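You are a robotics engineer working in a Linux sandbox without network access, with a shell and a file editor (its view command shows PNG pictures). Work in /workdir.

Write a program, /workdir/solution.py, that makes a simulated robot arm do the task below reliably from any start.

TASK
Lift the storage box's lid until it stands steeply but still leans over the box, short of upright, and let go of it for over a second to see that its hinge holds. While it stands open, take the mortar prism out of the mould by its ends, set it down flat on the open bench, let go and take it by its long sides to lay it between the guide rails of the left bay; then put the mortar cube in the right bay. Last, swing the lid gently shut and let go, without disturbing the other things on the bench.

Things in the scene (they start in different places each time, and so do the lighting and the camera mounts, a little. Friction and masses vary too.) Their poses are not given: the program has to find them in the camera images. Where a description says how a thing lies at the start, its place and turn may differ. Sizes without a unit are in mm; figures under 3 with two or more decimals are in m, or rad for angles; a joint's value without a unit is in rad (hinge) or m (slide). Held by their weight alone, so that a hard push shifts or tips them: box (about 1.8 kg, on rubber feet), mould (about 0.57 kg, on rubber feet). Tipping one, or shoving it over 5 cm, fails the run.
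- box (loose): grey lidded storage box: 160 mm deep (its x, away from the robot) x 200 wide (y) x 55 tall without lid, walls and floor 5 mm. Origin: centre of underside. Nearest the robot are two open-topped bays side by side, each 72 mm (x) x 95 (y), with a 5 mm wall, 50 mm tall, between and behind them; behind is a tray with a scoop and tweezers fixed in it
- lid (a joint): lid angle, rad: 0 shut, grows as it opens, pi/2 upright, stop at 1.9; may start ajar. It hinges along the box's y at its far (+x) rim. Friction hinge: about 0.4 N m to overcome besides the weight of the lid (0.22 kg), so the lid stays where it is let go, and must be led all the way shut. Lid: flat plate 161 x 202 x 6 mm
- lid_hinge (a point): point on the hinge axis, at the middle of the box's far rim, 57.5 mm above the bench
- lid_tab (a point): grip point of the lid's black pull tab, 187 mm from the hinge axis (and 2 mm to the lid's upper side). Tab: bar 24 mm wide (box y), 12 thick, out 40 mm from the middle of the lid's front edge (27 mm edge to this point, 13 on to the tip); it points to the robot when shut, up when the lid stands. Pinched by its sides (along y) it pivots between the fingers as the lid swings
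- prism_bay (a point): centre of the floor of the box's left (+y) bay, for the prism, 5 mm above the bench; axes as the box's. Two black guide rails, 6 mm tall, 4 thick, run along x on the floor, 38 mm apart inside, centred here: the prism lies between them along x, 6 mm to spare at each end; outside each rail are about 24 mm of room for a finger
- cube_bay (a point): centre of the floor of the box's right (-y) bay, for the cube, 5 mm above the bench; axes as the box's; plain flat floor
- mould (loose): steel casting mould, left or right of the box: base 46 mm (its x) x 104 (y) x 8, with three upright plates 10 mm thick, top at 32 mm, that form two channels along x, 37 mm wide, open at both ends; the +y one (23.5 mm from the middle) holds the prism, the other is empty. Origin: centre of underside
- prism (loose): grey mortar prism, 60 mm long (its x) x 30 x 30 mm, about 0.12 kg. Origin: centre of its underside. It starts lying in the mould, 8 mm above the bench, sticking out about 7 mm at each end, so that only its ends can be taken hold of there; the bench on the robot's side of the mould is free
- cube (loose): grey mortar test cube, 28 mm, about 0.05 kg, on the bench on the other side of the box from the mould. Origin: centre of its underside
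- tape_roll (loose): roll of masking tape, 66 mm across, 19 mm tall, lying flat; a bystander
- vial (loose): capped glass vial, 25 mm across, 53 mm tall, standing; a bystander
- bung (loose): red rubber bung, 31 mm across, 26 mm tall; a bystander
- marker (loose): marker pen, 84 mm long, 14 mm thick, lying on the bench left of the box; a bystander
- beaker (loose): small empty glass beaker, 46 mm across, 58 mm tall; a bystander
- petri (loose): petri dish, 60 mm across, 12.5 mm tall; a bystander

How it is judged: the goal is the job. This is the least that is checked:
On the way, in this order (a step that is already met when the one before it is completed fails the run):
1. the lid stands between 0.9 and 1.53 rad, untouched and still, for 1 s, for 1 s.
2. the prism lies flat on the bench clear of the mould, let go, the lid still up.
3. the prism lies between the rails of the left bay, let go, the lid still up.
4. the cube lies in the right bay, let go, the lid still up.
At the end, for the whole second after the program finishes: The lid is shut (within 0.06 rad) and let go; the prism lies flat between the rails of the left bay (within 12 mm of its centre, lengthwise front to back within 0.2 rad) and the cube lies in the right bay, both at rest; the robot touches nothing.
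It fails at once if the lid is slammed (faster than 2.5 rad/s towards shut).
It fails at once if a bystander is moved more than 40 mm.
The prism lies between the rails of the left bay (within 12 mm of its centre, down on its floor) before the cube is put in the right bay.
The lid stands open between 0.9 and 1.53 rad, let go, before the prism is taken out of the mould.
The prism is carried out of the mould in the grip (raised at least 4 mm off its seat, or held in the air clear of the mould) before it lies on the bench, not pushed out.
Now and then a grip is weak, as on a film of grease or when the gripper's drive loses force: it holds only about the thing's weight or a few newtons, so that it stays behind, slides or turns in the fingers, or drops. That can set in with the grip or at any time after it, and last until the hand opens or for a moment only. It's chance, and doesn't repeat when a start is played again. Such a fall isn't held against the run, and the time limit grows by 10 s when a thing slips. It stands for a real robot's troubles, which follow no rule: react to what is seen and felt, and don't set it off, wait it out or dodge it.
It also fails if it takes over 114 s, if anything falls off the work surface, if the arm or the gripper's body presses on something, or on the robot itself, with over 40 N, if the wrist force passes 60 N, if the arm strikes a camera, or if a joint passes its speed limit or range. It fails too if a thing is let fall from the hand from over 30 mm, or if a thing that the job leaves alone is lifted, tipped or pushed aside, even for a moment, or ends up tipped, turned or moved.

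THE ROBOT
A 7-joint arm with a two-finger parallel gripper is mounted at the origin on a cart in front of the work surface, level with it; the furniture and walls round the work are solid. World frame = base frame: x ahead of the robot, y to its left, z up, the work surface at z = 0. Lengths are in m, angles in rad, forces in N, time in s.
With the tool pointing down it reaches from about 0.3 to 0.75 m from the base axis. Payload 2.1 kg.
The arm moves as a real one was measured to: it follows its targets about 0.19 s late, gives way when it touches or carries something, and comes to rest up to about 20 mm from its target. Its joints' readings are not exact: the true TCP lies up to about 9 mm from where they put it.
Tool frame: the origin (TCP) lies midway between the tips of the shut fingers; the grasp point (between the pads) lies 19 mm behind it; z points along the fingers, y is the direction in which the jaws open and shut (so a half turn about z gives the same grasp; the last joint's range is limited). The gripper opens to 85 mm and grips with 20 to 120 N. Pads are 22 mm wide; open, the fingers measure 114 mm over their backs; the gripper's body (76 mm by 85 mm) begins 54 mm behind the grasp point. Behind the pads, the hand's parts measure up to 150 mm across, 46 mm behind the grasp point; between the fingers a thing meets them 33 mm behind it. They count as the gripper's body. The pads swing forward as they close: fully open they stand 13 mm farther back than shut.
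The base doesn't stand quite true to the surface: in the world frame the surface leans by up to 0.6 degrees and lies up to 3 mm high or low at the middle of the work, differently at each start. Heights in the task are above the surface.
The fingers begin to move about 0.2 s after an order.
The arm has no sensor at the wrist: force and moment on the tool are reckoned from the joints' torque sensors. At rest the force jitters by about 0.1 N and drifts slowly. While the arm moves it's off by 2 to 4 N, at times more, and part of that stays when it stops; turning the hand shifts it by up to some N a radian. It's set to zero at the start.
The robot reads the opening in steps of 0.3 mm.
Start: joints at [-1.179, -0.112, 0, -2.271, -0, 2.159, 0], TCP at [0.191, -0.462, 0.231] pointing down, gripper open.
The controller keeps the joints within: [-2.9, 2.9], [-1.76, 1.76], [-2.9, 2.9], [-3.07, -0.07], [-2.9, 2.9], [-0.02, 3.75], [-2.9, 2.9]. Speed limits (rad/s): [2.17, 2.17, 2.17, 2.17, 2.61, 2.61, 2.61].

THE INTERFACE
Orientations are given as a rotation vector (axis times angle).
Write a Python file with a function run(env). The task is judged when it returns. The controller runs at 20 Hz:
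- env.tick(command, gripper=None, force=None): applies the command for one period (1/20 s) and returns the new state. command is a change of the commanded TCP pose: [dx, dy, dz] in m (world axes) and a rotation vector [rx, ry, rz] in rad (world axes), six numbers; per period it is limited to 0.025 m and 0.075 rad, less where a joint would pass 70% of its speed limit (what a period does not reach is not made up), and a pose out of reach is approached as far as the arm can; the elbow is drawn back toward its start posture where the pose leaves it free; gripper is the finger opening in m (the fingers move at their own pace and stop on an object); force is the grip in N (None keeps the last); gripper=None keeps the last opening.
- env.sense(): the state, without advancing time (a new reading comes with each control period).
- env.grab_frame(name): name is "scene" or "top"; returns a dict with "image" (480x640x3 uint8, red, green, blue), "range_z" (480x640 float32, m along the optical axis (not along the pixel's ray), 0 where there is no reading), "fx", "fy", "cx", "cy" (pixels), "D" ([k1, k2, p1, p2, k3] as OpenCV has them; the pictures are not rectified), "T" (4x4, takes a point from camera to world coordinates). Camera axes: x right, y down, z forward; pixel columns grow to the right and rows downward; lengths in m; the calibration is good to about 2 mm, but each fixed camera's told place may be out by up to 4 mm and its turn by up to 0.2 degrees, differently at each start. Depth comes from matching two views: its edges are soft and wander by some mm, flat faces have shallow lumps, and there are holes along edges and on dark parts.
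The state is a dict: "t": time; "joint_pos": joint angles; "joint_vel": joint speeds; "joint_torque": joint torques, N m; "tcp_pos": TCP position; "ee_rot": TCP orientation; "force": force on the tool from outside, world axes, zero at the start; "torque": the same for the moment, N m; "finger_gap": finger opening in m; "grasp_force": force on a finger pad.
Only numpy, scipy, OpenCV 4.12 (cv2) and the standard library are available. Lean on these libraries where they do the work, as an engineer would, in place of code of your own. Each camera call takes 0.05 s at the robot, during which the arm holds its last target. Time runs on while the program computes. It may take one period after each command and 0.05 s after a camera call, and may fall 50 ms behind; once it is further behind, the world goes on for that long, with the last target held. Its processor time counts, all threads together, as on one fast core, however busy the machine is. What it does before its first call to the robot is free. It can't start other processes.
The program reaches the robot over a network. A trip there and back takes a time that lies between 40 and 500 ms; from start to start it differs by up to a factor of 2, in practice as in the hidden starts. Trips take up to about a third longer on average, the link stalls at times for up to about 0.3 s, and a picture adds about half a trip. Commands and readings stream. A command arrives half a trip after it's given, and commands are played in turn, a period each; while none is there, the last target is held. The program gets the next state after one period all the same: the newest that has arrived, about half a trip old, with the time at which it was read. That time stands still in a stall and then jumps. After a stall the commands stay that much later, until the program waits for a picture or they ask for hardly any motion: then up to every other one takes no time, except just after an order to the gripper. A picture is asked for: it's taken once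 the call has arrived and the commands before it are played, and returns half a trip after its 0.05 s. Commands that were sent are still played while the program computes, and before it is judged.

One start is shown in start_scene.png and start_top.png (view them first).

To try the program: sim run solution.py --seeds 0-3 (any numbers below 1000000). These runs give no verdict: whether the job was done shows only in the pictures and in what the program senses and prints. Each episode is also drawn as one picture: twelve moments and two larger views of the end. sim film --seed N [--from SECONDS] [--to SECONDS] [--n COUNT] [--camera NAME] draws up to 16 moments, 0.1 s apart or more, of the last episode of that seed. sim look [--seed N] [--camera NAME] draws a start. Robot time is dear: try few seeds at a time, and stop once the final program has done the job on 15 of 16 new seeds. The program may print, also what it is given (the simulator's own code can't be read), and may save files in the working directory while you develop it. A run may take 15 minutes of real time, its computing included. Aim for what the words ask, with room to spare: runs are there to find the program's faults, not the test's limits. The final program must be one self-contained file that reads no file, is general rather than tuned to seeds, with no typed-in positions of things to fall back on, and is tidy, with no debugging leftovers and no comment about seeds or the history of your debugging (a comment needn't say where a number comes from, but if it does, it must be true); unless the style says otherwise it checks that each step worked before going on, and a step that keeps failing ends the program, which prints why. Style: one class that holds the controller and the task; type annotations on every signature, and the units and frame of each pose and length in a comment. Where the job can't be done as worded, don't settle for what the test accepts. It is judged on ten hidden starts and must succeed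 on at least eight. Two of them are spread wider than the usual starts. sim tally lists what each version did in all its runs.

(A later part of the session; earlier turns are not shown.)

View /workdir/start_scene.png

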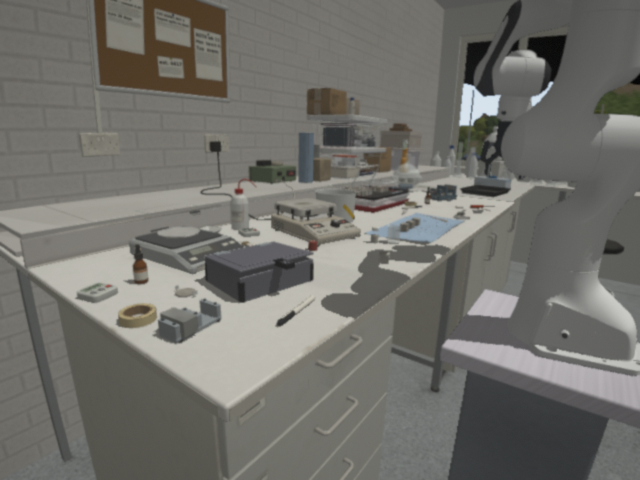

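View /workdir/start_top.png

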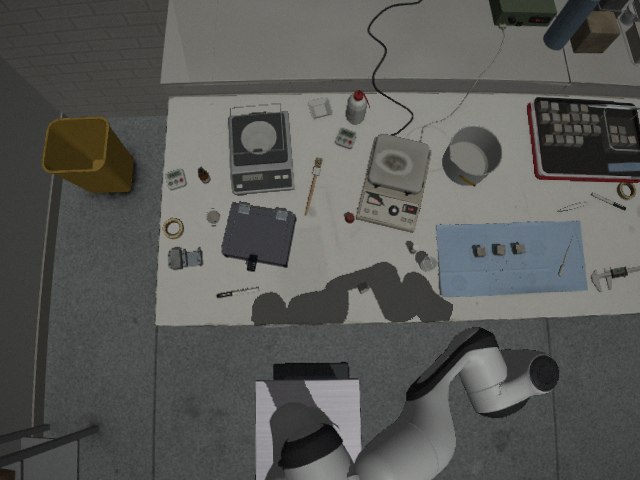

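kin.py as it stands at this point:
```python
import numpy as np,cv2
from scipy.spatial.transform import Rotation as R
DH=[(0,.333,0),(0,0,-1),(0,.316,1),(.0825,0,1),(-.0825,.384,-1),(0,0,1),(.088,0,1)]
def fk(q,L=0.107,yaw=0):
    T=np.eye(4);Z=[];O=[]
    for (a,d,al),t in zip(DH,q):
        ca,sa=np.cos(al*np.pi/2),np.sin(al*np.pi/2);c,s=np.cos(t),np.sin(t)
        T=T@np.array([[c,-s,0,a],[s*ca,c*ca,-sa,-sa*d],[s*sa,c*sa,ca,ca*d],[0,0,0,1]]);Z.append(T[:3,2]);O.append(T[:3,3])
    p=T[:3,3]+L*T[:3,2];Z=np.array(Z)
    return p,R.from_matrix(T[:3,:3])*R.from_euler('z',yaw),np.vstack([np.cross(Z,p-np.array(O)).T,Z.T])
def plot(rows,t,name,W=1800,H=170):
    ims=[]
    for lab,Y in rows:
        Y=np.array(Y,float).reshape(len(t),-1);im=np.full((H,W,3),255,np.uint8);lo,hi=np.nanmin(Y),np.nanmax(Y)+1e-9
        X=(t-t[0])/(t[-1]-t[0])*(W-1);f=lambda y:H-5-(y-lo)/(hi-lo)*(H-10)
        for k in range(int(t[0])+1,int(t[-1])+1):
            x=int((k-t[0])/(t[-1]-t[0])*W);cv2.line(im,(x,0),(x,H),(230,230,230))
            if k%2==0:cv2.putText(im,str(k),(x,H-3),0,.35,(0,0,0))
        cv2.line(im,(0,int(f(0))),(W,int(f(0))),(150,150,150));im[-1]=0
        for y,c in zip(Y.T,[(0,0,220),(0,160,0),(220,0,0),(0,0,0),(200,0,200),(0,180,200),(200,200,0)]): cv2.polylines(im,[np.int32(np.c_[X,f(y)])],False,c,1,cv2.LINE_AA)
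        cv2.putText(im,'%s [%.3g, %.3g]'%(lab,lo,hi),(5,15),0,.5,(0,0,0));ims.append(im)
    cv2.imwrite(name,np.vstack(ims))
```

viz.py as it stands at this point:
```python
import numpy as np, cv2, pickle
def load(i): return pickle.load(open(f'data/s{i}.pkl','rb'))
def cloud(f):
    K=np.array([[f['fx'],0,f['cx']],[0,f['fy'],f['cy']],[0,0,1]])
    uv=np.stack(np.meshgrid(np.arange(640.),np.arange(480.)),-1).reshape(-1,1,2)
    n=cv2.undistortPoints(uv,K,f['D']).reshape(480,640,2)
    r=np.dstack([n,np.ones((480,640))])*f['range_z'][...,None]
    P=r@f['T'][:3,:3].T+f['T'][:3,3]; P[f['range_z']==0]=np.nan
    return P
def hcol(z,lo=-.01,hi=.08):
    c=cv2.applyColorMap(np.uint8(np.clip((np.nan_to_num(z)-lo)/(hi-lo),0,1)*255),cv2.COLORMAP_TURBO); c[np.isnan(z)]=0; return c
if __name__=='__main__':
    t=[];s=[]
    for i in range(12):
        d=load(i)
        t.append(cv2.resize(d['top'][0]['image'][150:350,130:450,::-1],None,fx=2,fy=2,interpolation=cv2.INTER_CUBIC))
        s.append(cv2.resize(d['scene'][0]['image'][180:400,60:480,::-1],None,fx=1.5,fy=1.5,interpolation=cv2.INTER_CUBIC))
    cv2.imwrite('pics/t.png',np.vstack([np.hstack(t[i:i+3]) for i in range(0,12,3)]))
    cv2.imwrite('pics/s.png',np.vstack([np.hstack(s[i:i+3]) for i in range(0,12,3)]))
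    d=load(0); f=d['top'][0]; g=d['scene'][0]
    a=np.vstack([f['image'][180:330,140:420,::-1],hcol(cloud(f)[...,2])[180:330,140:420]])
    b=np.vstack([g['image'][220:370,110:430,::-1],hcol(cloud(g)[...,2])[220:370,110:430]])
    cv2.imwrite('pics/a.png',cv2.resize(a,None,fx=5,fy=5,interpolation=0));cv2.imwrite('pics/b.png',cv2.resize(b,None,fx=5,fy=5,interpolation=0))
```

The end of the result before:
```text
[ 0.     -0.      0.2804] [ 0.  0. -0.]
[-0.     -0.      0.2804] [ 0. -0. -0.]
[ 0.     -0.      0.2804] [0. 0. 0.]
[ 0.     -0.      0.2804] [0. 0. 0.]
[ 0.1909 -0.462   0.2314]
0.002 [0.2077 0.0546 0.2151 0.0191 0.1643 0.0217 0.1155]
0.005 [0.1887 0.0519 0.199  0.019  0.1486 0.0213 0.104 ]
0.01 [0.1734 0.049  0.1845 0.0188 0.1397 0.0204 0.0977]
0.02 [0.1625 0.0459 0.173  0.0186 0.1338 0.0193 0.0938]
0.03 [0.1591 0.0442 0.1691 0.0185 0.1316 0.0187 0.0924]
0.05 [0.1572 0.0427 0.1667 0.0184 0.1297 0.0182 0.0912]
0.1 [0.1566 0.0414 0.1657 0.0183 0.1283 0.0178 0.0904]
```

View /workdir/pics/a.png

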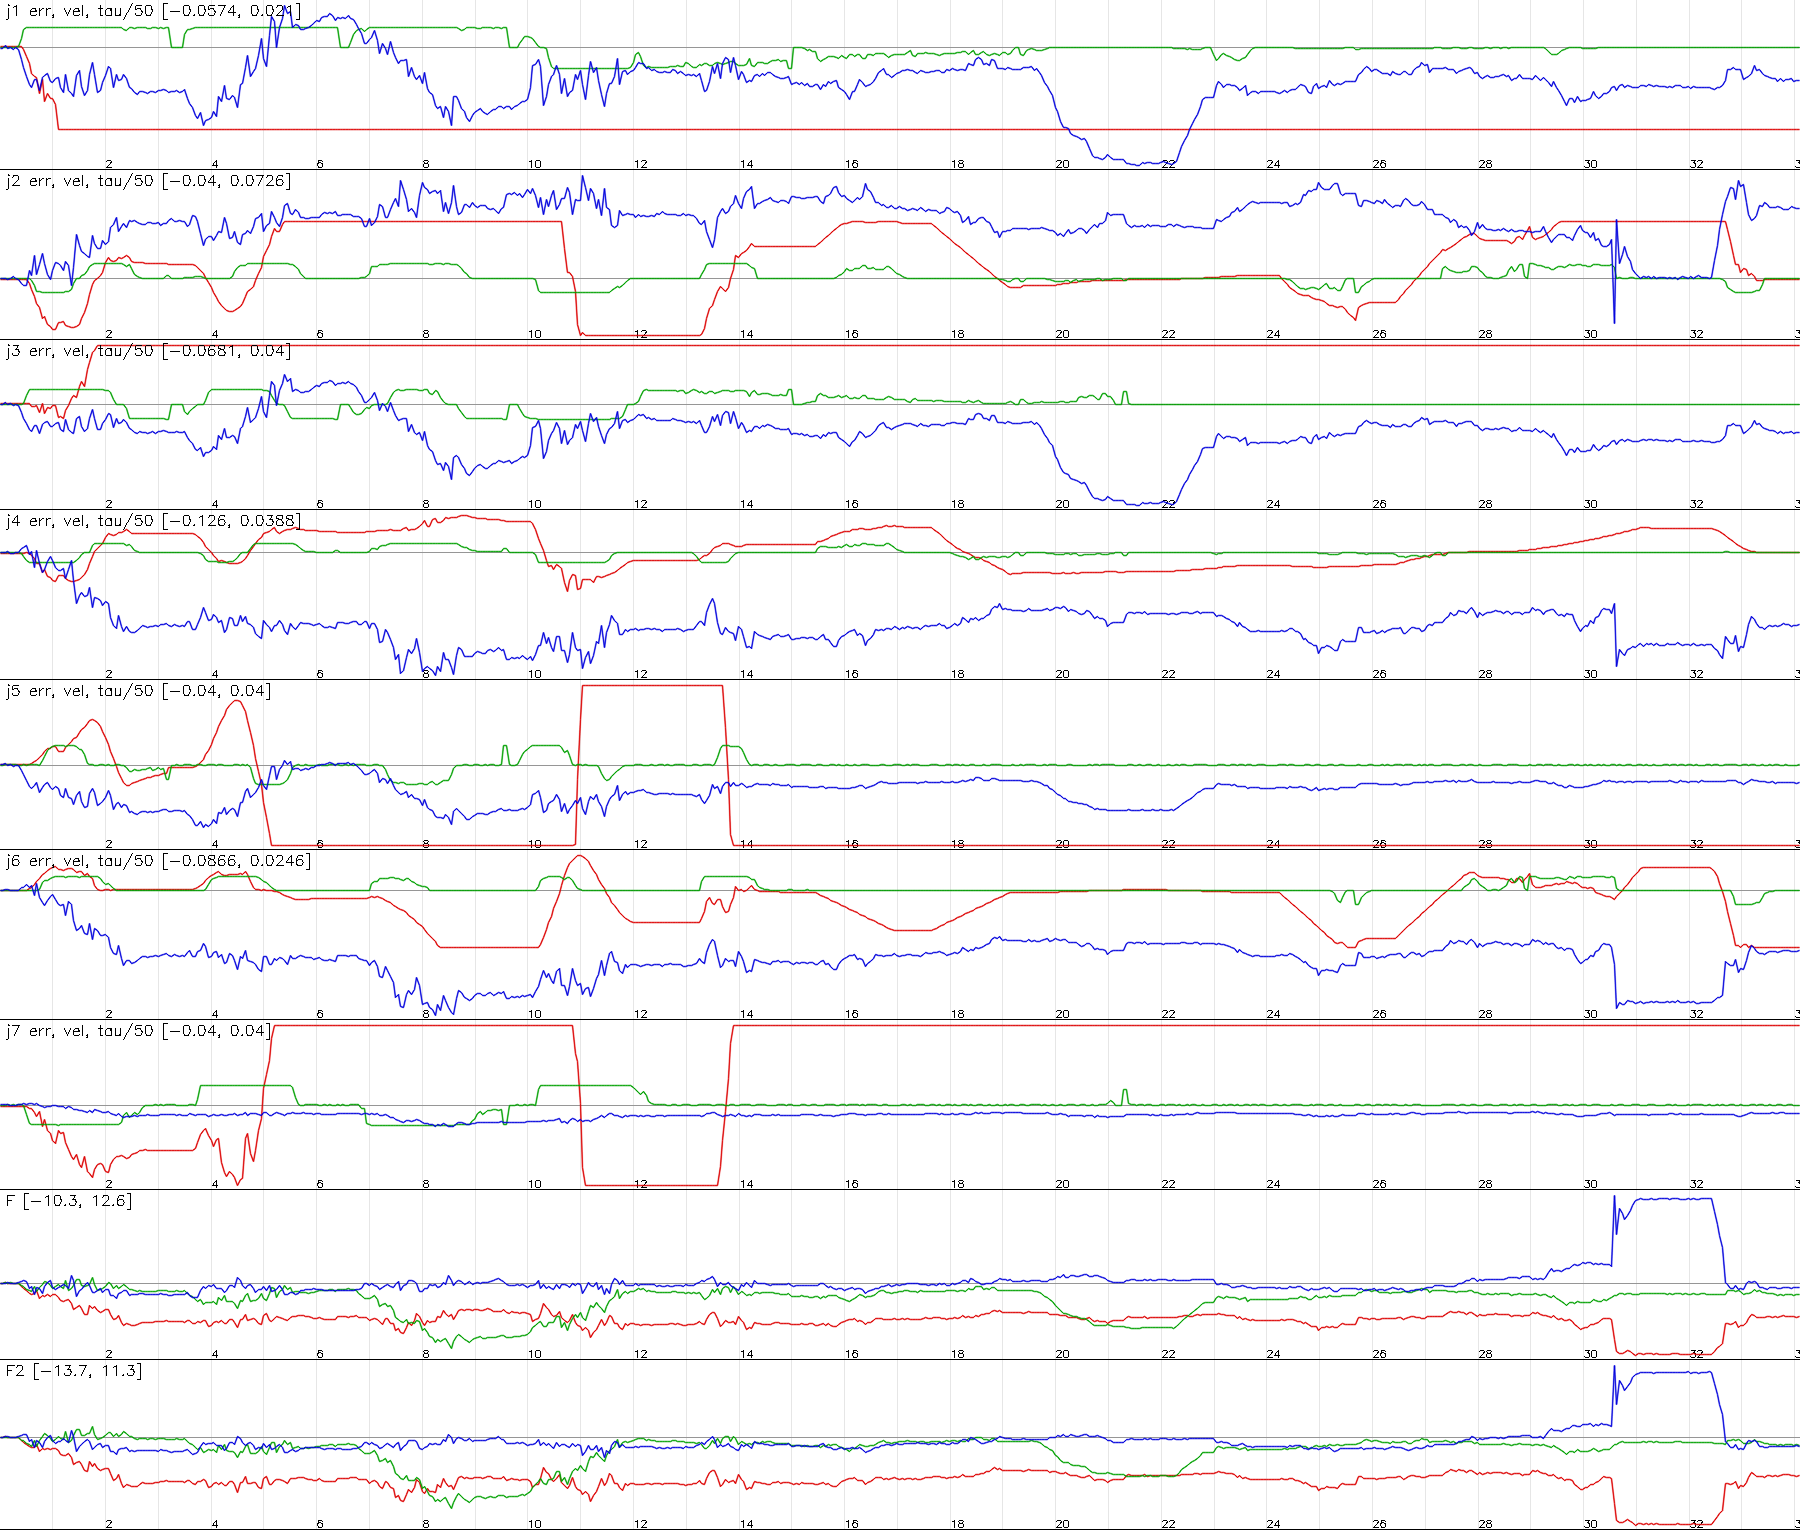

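```bash
cd /workdir; cat > a2.py <<'E'
import pickle
from kin import *
np.set_printoptions(precision=4,suppress=True,linewidth=200)
L,F=pickle.load(open('data/e1.pkl','rb'))
TL=.2804
q0=np.array([-1.179,-0.112,0,-2.271,0,2.159,0])
Q=np.array([l[3]['joint_pos'] for l in L]);t=np.arange(len(L))*.05
def ik(g,w,off=0):
    q=q0.copy();O=[];p0,r0,_=fk(q0,TL);s=L[0][3]
    dp=(p0-s['tcp_pos'])*off;dr=R.from_rotvec((R.from_rotvec(s['ee_rot']).inv()*r0).as_rotvec()*off)
    for _,P,Rv,s in L:
        for it in range(2):
            p,r,J=fk(q,TL);Jp=np.linalg.pinv(J)
            q=q+Jp@np.r_[P+dp-p,(R.from_rotvec(Rv)*dr*r.inv()).as_rotvec()]+(it==0)*g*(np.eye(7)-Jp@J)@((q0-q)*w)
        O.append(q)
    return np.array(O)
res=[]
for w in ([0,0,1,0,0,0,0],[0,1,1,1,1,1,0],[0,1,1,1,1,1,1]):
  for g in (.02,.04,.06,.08,.1,.15):
    e=(ik(g,w)[:-10]-Q[10:]).std(0);print(w,g,e);res.append((e[2],g,w))
_,g,w=min(res)
C=ik(g,w);Cd=np.vstack([C[:1]]*10+[C[:-10]])
V=np.gradient(Q,axis=0)*20
plot([('j%d err, vel'%(i+1),np.c_[np.clip(Cd-Q,-.04,.04)[:,i],np.tanh(V[:,i]*30)*.01]) for i in range(7)]+[('1+3',np.clip((Cd-Q)[:,0]+(Cd-Q)[:,2],-.04,.04)),('tq1,3,5,7',np.array([l[3]['joint_torque'] for l in L])[:,::2])],t,'pics/a.png')
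for i in range(len(L)-1):
    if L[i][0][-1]=='h' and L[i+1][0]!=L[i][0]: print(L[i][0],C[i]-Q[i+5])
E
python a2.py
```

View /workdir/pics/a.png

```text
[0, 0, 1, 0, 0, 0, 0] 0.02 [0.0613 0.0232 0.0655 0.0169 0.0248 0.016  0.0215]
[0, 0, 1, 0, 0, 0, 0] 0.04 [0.0158 0.0217 0.017  0.0167 0.0089 0.0159 0.0164]
[0, 0, 1, 0, 0, 0, 0] 0.06 [0.0502 0.0215 0.0509 0.0167 0.0122 0.0159 0.0174]
[0, 0, 1, 0, 0, 0, 0] 0.08 [0.0707 0.0214 0.0719 0.0167 0.0159 0.0159 0.0183]
[0, 0, 1, 0, 0, 0, 0] 0.1 [0.0839 0.0213 0.0855 0.0167 0.0183 0.0159 0.019 ]
[0, 0, 1, 0, 0, 0, 0] 0.15 [0.1022 0.0213 0.1045 0.0167 0.0216 0.0159 0.02  ]
[0, 1, 1, 1, 1, 1, 0] 0.02 [0.0532 0.0229 0.0561 0.0169 0.0219 0.016  0.0206]
[0, 1, 1, 1, 1, 1, 0] 0.04 [0.0213 0.0217 0.0203 0.0167 0.0099 0.0159 0.0172]
[0, 1, 1, 1, 1, 1, 0] 0.06 [0.0545 0.0214 0.0549 0.0167 0.014  0.0159 0.0183]
[0, 1, 1, 1, 1, 1, 0] 0.08 [0.0741 0.0214 0.0752 0.0167 0.0174 0.0159 0.0191]
[0, 1, 1, 1, 1, 1, 0] 0.1 [0.0866 0.0213 0.0882 0.0167 0.0196 0.0159 0.0197]
[0, 1, 1, 1, 1, 1, 0] 0.15 [0.1041 0.0213 0.1064 0.0167 0.0225 0.0159 0.0205]
[0, 1, 1, 1, 1, 1, 1] 0.02 [0.0507 0.023  0.0573 0.0169 0.0231 0.016  0.0199]
[0, 1, 1, 1, 1, 1, 1] 0.04 [0.0325 0.0216 0.0381 0.0167 0.0106 0.0159 0.015 ]
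[0, 1, 1, 1, 1, 1, 1] 0.06 [0.0624 0.0214 0.0661 0.0167 0.0125 0.0159 0.015 ]
[0, 1, 1, 1, 1, 1, 1] 0.08 [0.0808 0.0214 0.0841 0.0167 0.0145 0.0159 0.0151]
[0, 1, 1, 1, 1, 1, 1] 0.1 [0.0925 0.0214 0.0958 0.0167 0.0158 0.0159 0.0151]
[0, 1, 1, 1, 1, 1, 1] 0.15 [0.1088 0.0213 0.1122 0.0167 0.0175 0.0159 0.0149]
ah [ 0.0214  0.015  -0.0203  0.0193 -0.0231  0.0013 -0.0065]
bh [ 0.0323  0.0125 -0.029   0.0201 -0.0073 -0.0017  0.0188]
ch [ 0.0118  0.0082 -0.0103  0.0176  0.0113  0.0011 -0.0233]
dh [-0.0423 -0.0233  0.0441 -0.0088 -0.0091 -0.0184  0.0234]
eh [-0.0307  0.0007  0.0295  0.0059  0.0058  0.0062 -0.0083]
r0h [-0.0295  0.0127  0.0282  0.0221 -0.0026 -0.0174  0.0024]
r1h [-0.0272 -0.0271  0.0281 -0.0238 -0.0083  0.0062  0.0018]
r2h [ 0.0008 -0.0238  0.0232 -0.0226 -0.0138  0.0082  0.0454]
r3h [-0.018  -0.02    0.0116 -0.0162 -0.0098  0.0062 -0.0015]
r4h [-0.0215 -0.0317  0.0157 -0.0134 -0.0118 -0.0302 -0.0001]
r5h [-0.0227  0.0048  0.0177 -0.002  -0.0119  0.0163 -0.    ]
t2h [-0.0205  0.0497  0.0188  0.0144 -0.012   0.0383  0.0001]
```

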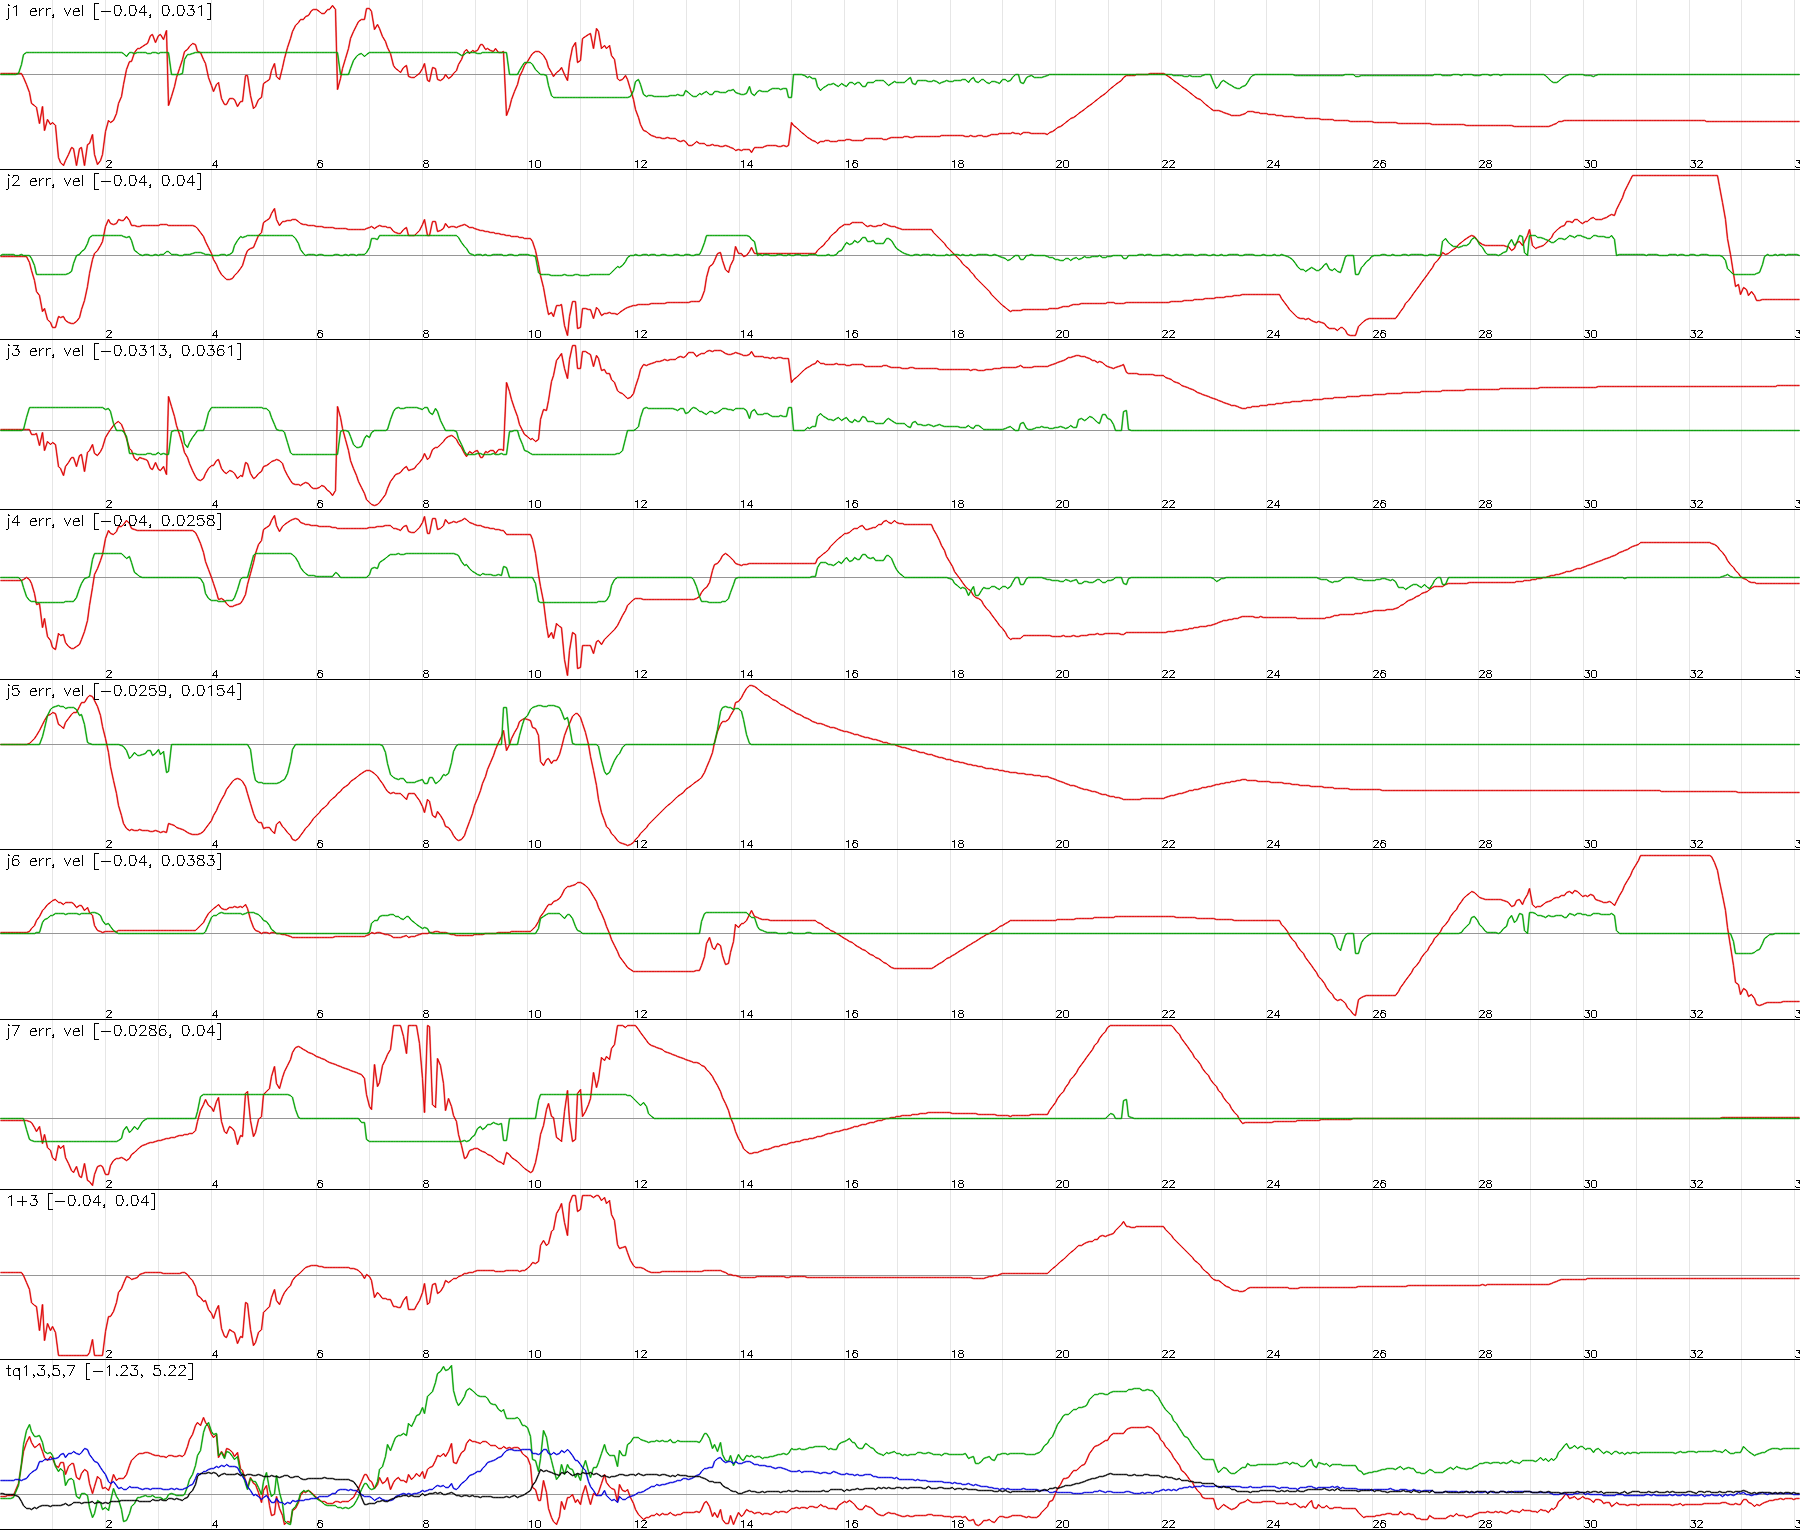

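```bash
cd /workdir; cat > a3.py <<'E'
import pickle
from kin import *
from scipy.optimize import least_squares
np.set_printoptions(precision=3,suppress=True,linewidth=200)
L,F=pickle.load(open('data/e1.pkl','rb'))
TL=.2804
q0=np.array([-1.179,-0.112,0,-2.271,0,2.159,0])
Q=np.array([l[3]['joint_pos'] for l in L]);t=np.arange(len(L))*.05
def ik(g,w):
    q=q0.copy();O=[]
    for _,P,Rv,s in L:
        for it in range(2):
            p,r,J=fk(q,TL);Jp=np.linalg.pinv(J)
            q=q+Jp@np.r_[P-p,(R.from_rotvec(Rv)*r.inv()).as_rotvec()]+(it==0)*g*(np.eye(7)-Jp@J)@((q0-q)*w)
        O.append(q)
    return np.array(O)
for w in ([0,0,1,0,0,0,0],[0,1,1,1,1,1,0],[0,0,1,0,1,0,0]):
  for g in (.03,.033,.036,.04): print(w,g,(ik(g,w)[:-10]-Q[10:]).std(0))
C=ik(.036,[0,0,1,0,0,0,0])
Kq=np.diag([40,30,50,25,35,25,10.]);Kx=np.diag([400,400,400,15,15,15.])
Cd=np.vstack([C[:1]]*9+[C[:-9]])
T=[]
for q,c in zip(Q,Cd):
    J=fk(q,TL)[2];T.append((Kq+J.T@Kx@J)@(c-q))
T=np.array(T);V=np.gradient(Q,axis=0)*20
plot([('j%d tau, vel'%(i+1),np.c_[np.clip(T[:,i],-2.5,2.5),np.tanh(V[:,i]*30)*.5]) for i in range(7)],t,'pics/a.png')
for i in range(7):
    ok=(np.abs(V).max(1)<.15)&((t<19.5)|(t>24))&(t<29)
    print(i+1,[ (np.round(np.median(T[m,i]),2),np.round(T[m,i].std(),2),m.sum()) for m in (ok&(V[:,i]>.006),ok&(V[:,i]<-.006))])
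k=635;J=fk(Q[k],TL)[2];print(T[k],J[:3].T@np.array([-5.4,0,12.]))
E
python a3.py 2>&1 | sed 's/np.float64//g;s/np.int64//g'
```

View /workdir/pics/a.png

```text
[0, 0, 1, 0, 0, 0, 0] 0.03 [0.019 0.022 0.022 0.017 0.013 0.016 0.017]
[0, 0, 1, 0, 0, 0, 0] 0.033 [0.011 0.022 0.015 0.017 0.011 0.016 0.017]
[0, 0, 1, 0, 0, 0, 0] 0.036 [0.009 0.022 0.012 0.017 0.01  0.016 0.016]
[0, 0, 1, 0, 0, 0, 0] 0.04 [0.016 0.022 0.017 0.017 0.009 0.016 0.016]
[0, 1, 1, 1, 1, 1, 0] 0.03 [0.014 0.022 0.014 0.017 0.012 0.016 0.017]
[0, 1, 1, 1, 1, 1, 0] 0.033 [0.01  0.022 0.008 0.017 0.01  0.016 0.017]
[0, 1, 1, 1, 1, 1, 0] 0.036 [0.013 0.022 0.012 0.017 0.01  0.016 0.017]
[0, 1, 1, 1, 1, 1, 0] 0.04 [0.021 0.022 0.02  0.017 0.01  0.016 0.017]
[0, 0, 1, 0, 1, 0, 0] 0.03 [0.015 0.022 0.016 0.017 0.012 0.016 0.017]
[0, 0, 1, 0, 1, 0, 0] 0.033 [0.009 0.022 0.01  0.017 0.01  0.016 0.017]
[0, 0, 1, 0, 1, 0, 0] 0.036 [0.011 0.022 0.011 0.017 0.009 0.016 0.017]
[0, 0, 1, 0, 1, 0, 0] 0.04 [0.019 0.022 0.019 0.017 0.009 0.016 0.017]
1 [((-0.07), (0.3), (77)), ((-0.9), (0.4), (121))]
2 [((0.08), (0.41), (67)), ((-1.88), (0.43), (32))]
3 [((1.35), (0.31), (105)), ((-0.3), (0.84), (67))]
4 [((1.9), (0.39), (52)), ((-0.78), (0.41), (52))]
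5 [((-0.12), (0.01), (7)), ((-1.29), (0.08), (12))]
6 [((0.71), (0.35), (23)), ((-1.55), (0.04), (8))]
7 [((0.57), (0.09), (13)), ((-0.43), (0.25), (32))]
[-0.683  3.679  1.051 -0.53  -0.546  0.855 -0.138] [-0.27  -3.637 -0.328  0.234 -0.008 -0.459 -0.   ]
```

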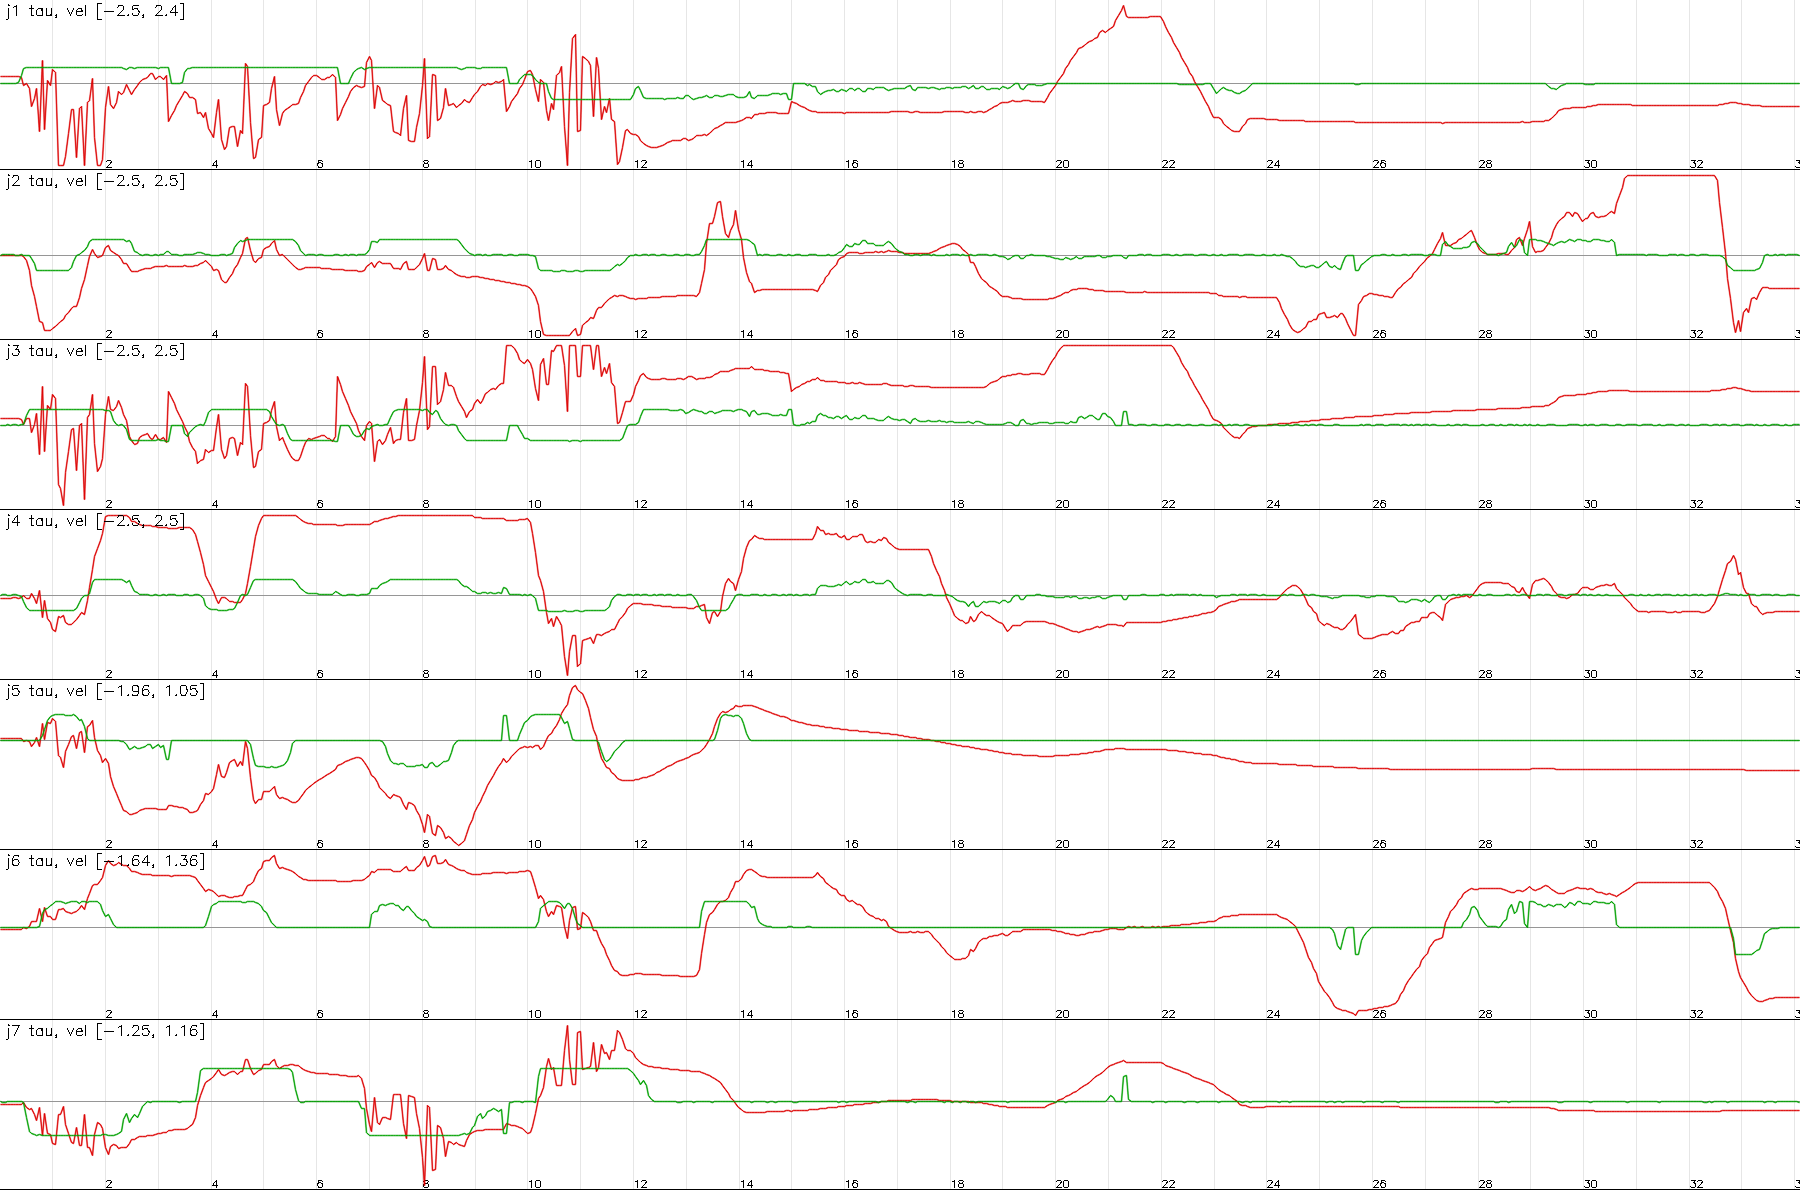

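```bash
cd /workdir; cat > a4.py <<'E'
from viz import *
ims=[]
for i in range(12):
    d=load(i);row=[]
    for c in ('top','scene'):
        P=cloud(d[c][0]);P2=cloud(d[c][1])
        m=(P[...,0]>.36)&(P[...,0]<.8)&(abs(P[...,1])<.48)&(abs(P[...,2])<.015)
        A=np.c_[P[m][:,:2]-[.5,0],np.ones(m.sum())];z=P[m][:,2];k=np.linalg.lstsq(A,z,rcond=None)[0]
        print(i,c,np.round(k*1e3,1),np.round([(z-A@k).std()*1e3,np.nanstd((P-P2)[m][:,2])*1e3],1),end=' | ')
    print()
    P=cloud(d['top'][0])
    ims.append(cv2.resize(hcol(P[...,2],-.01,.06)[150:350,130:450],None,fx=2,fy=2,interpolation=0))
cv2.imwrite('pics/a.png',np.vstack([np.hstack(ims[i:i+3]) for i in range(0,12,3)]))
E
python a4.py
```

View /workdir/pics/a.png

```text
0 top [2.1 6.2 1.8] [4.7 5.4] | 0 scene [1.  4.1 3.1] [3.9 1.7] | 
1 top [-3.5  0.5 -1.1] [5.1 5.2] | 1 scene [ 4.4 -1.  -0.4] [3.8 1.7] | 
2 top [2.7 6.  4.4] [4.5 5.6] | 2 scene [ 8.2  2.9 -2.7] [4.1 1.7] | 
3 top [10.  -0.1 -3.4] [5.1 5.7] | 3 scene [15.3 -3.1  1.9] [2.9 1.5] | 
4 top [-6.9 -2.6  3.7] [4.6 5.2] | 4 scene [-3.2 -4.4  5.6] [2.9 1.8] | 
5 top [-0.4  8.2  0.5] [4.9 5.4] | 5 scene [1.3 4.4 1.8] [3.1 1.7] | 
6 top [-1.8 -0.8 10.9] [3.1 4.9] | 6 scene [-2.3 -1.   8.1] [2.2 1.7] | 
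7 top [ 7.7  6.1 -6.4] [5.2 5.4] | 7 scene [10.1  4.2 -0.7] [3.9 1.7] | 
8 top [ 1.3 -1.2 -6.1] [5.4 5.5] | 8 scene [ 4.2 -4.6  4.1] [2.9 1.7] | 
9 top [-4.9 -3.4  6.5] [4.4 5.2] | 9 scene [ 3.6 -2.1 -0.7] [4.7 1.7] | 
10 top [ 6.5  0.5 -8.7] [5.6 5.4] | 10 scene [-0.4  0.6  2.8] [2.9 1.7] | 
11 top [ 2.7 -3.6 -2. ] [4.9 5.2] | 11 scene [ 7.5 -6.9  0.3] [4.1 1.7] |
```

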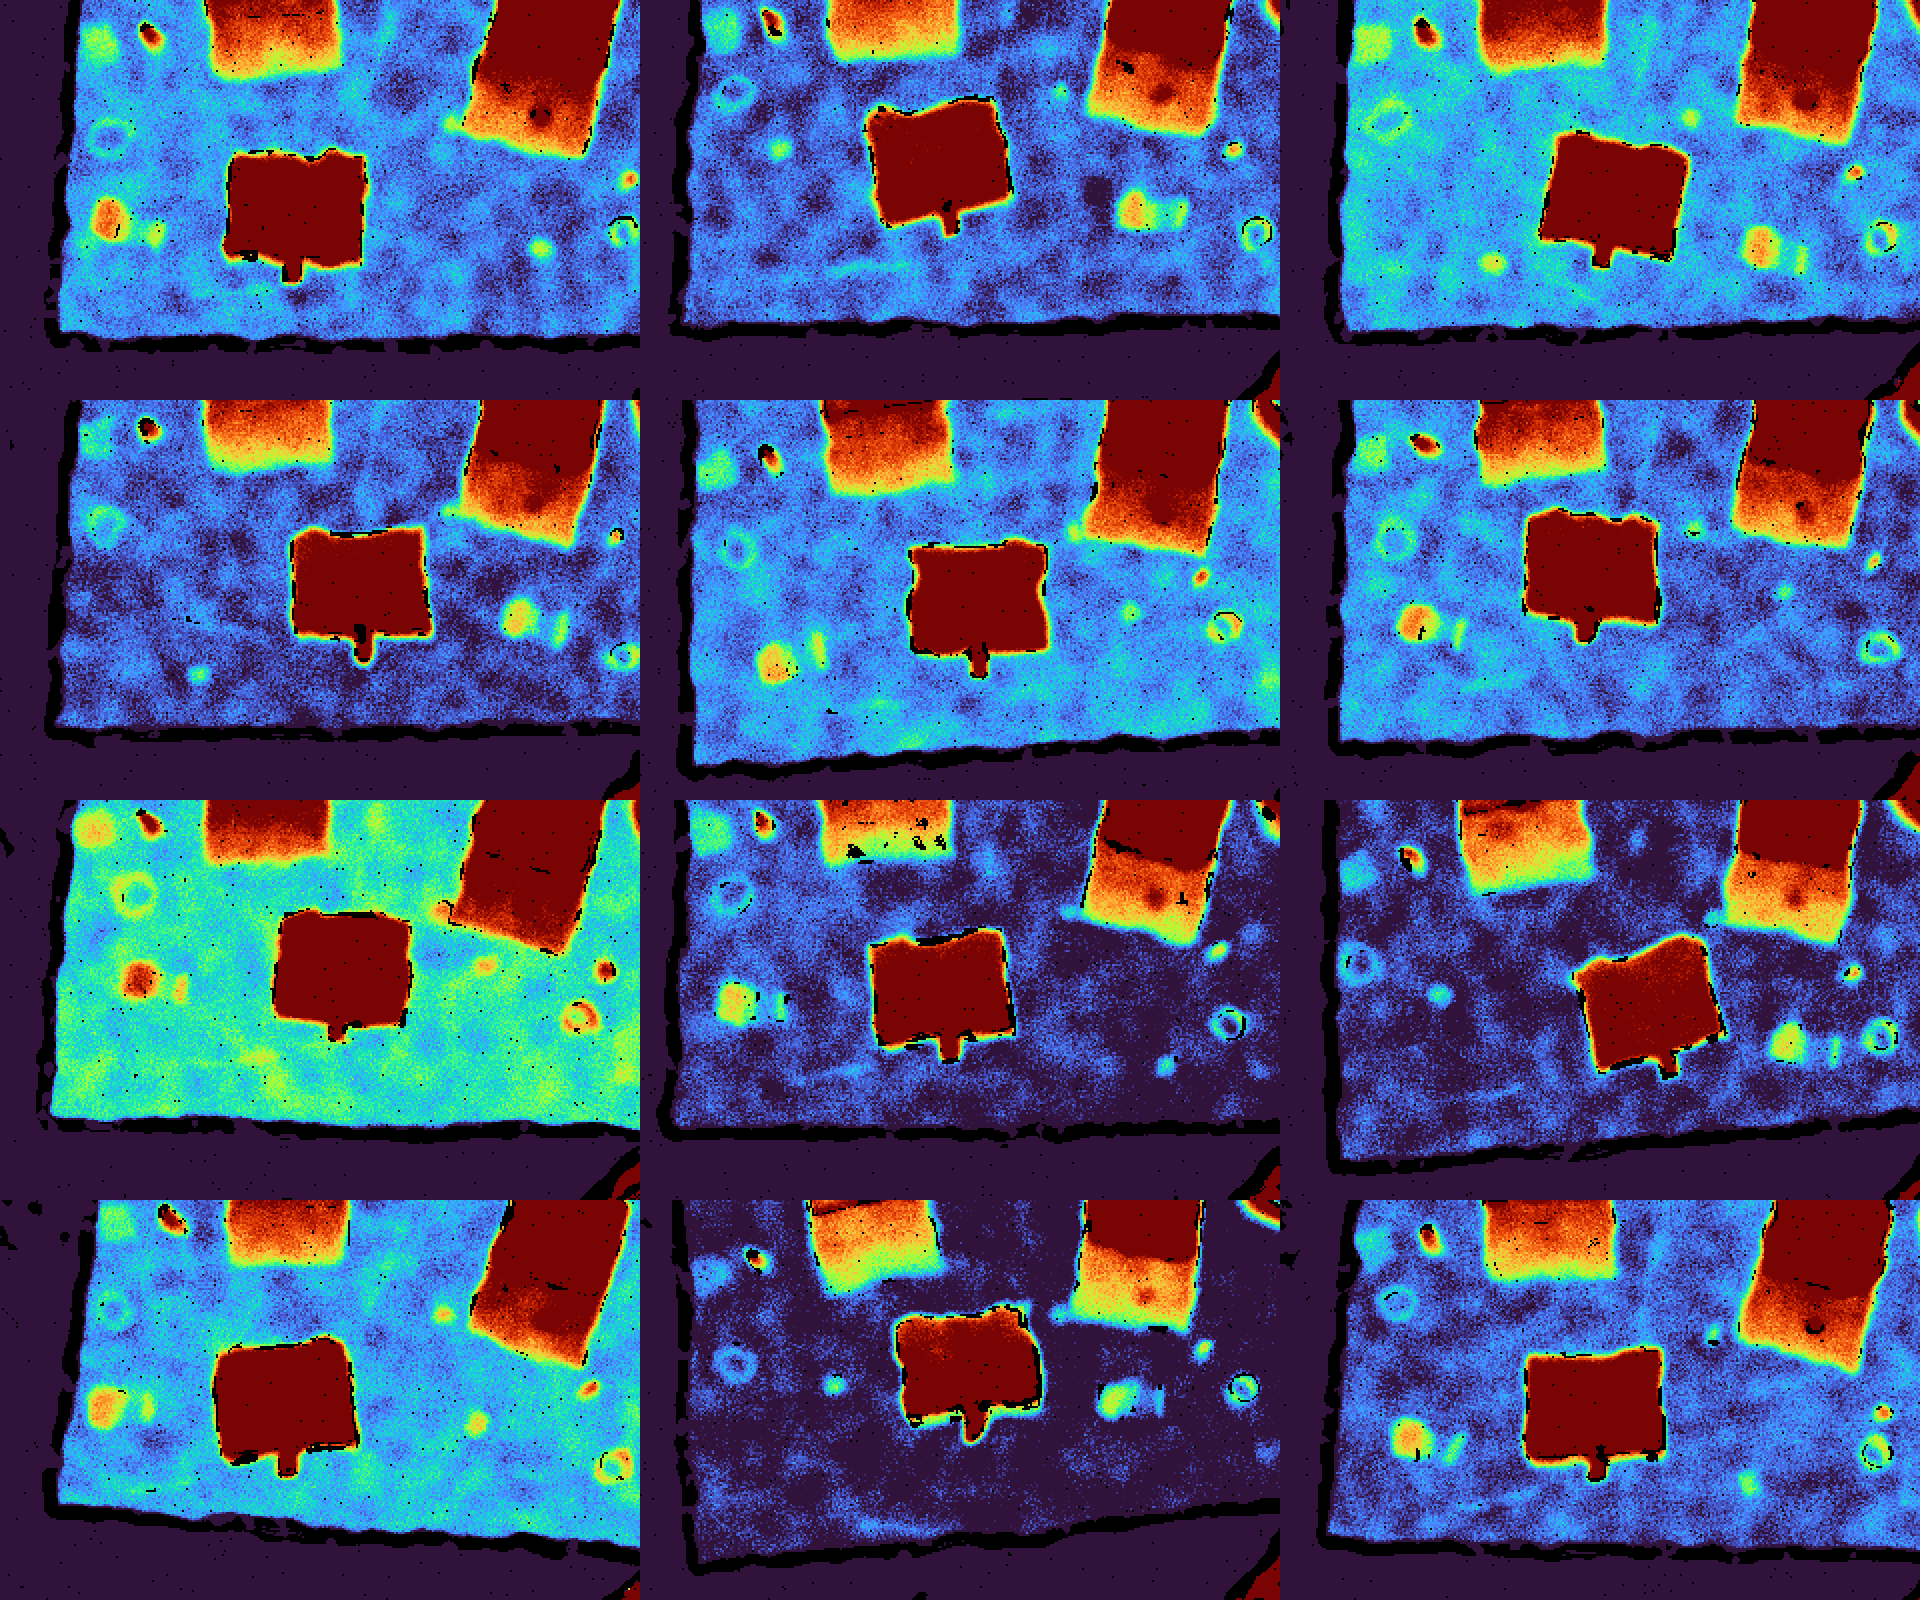

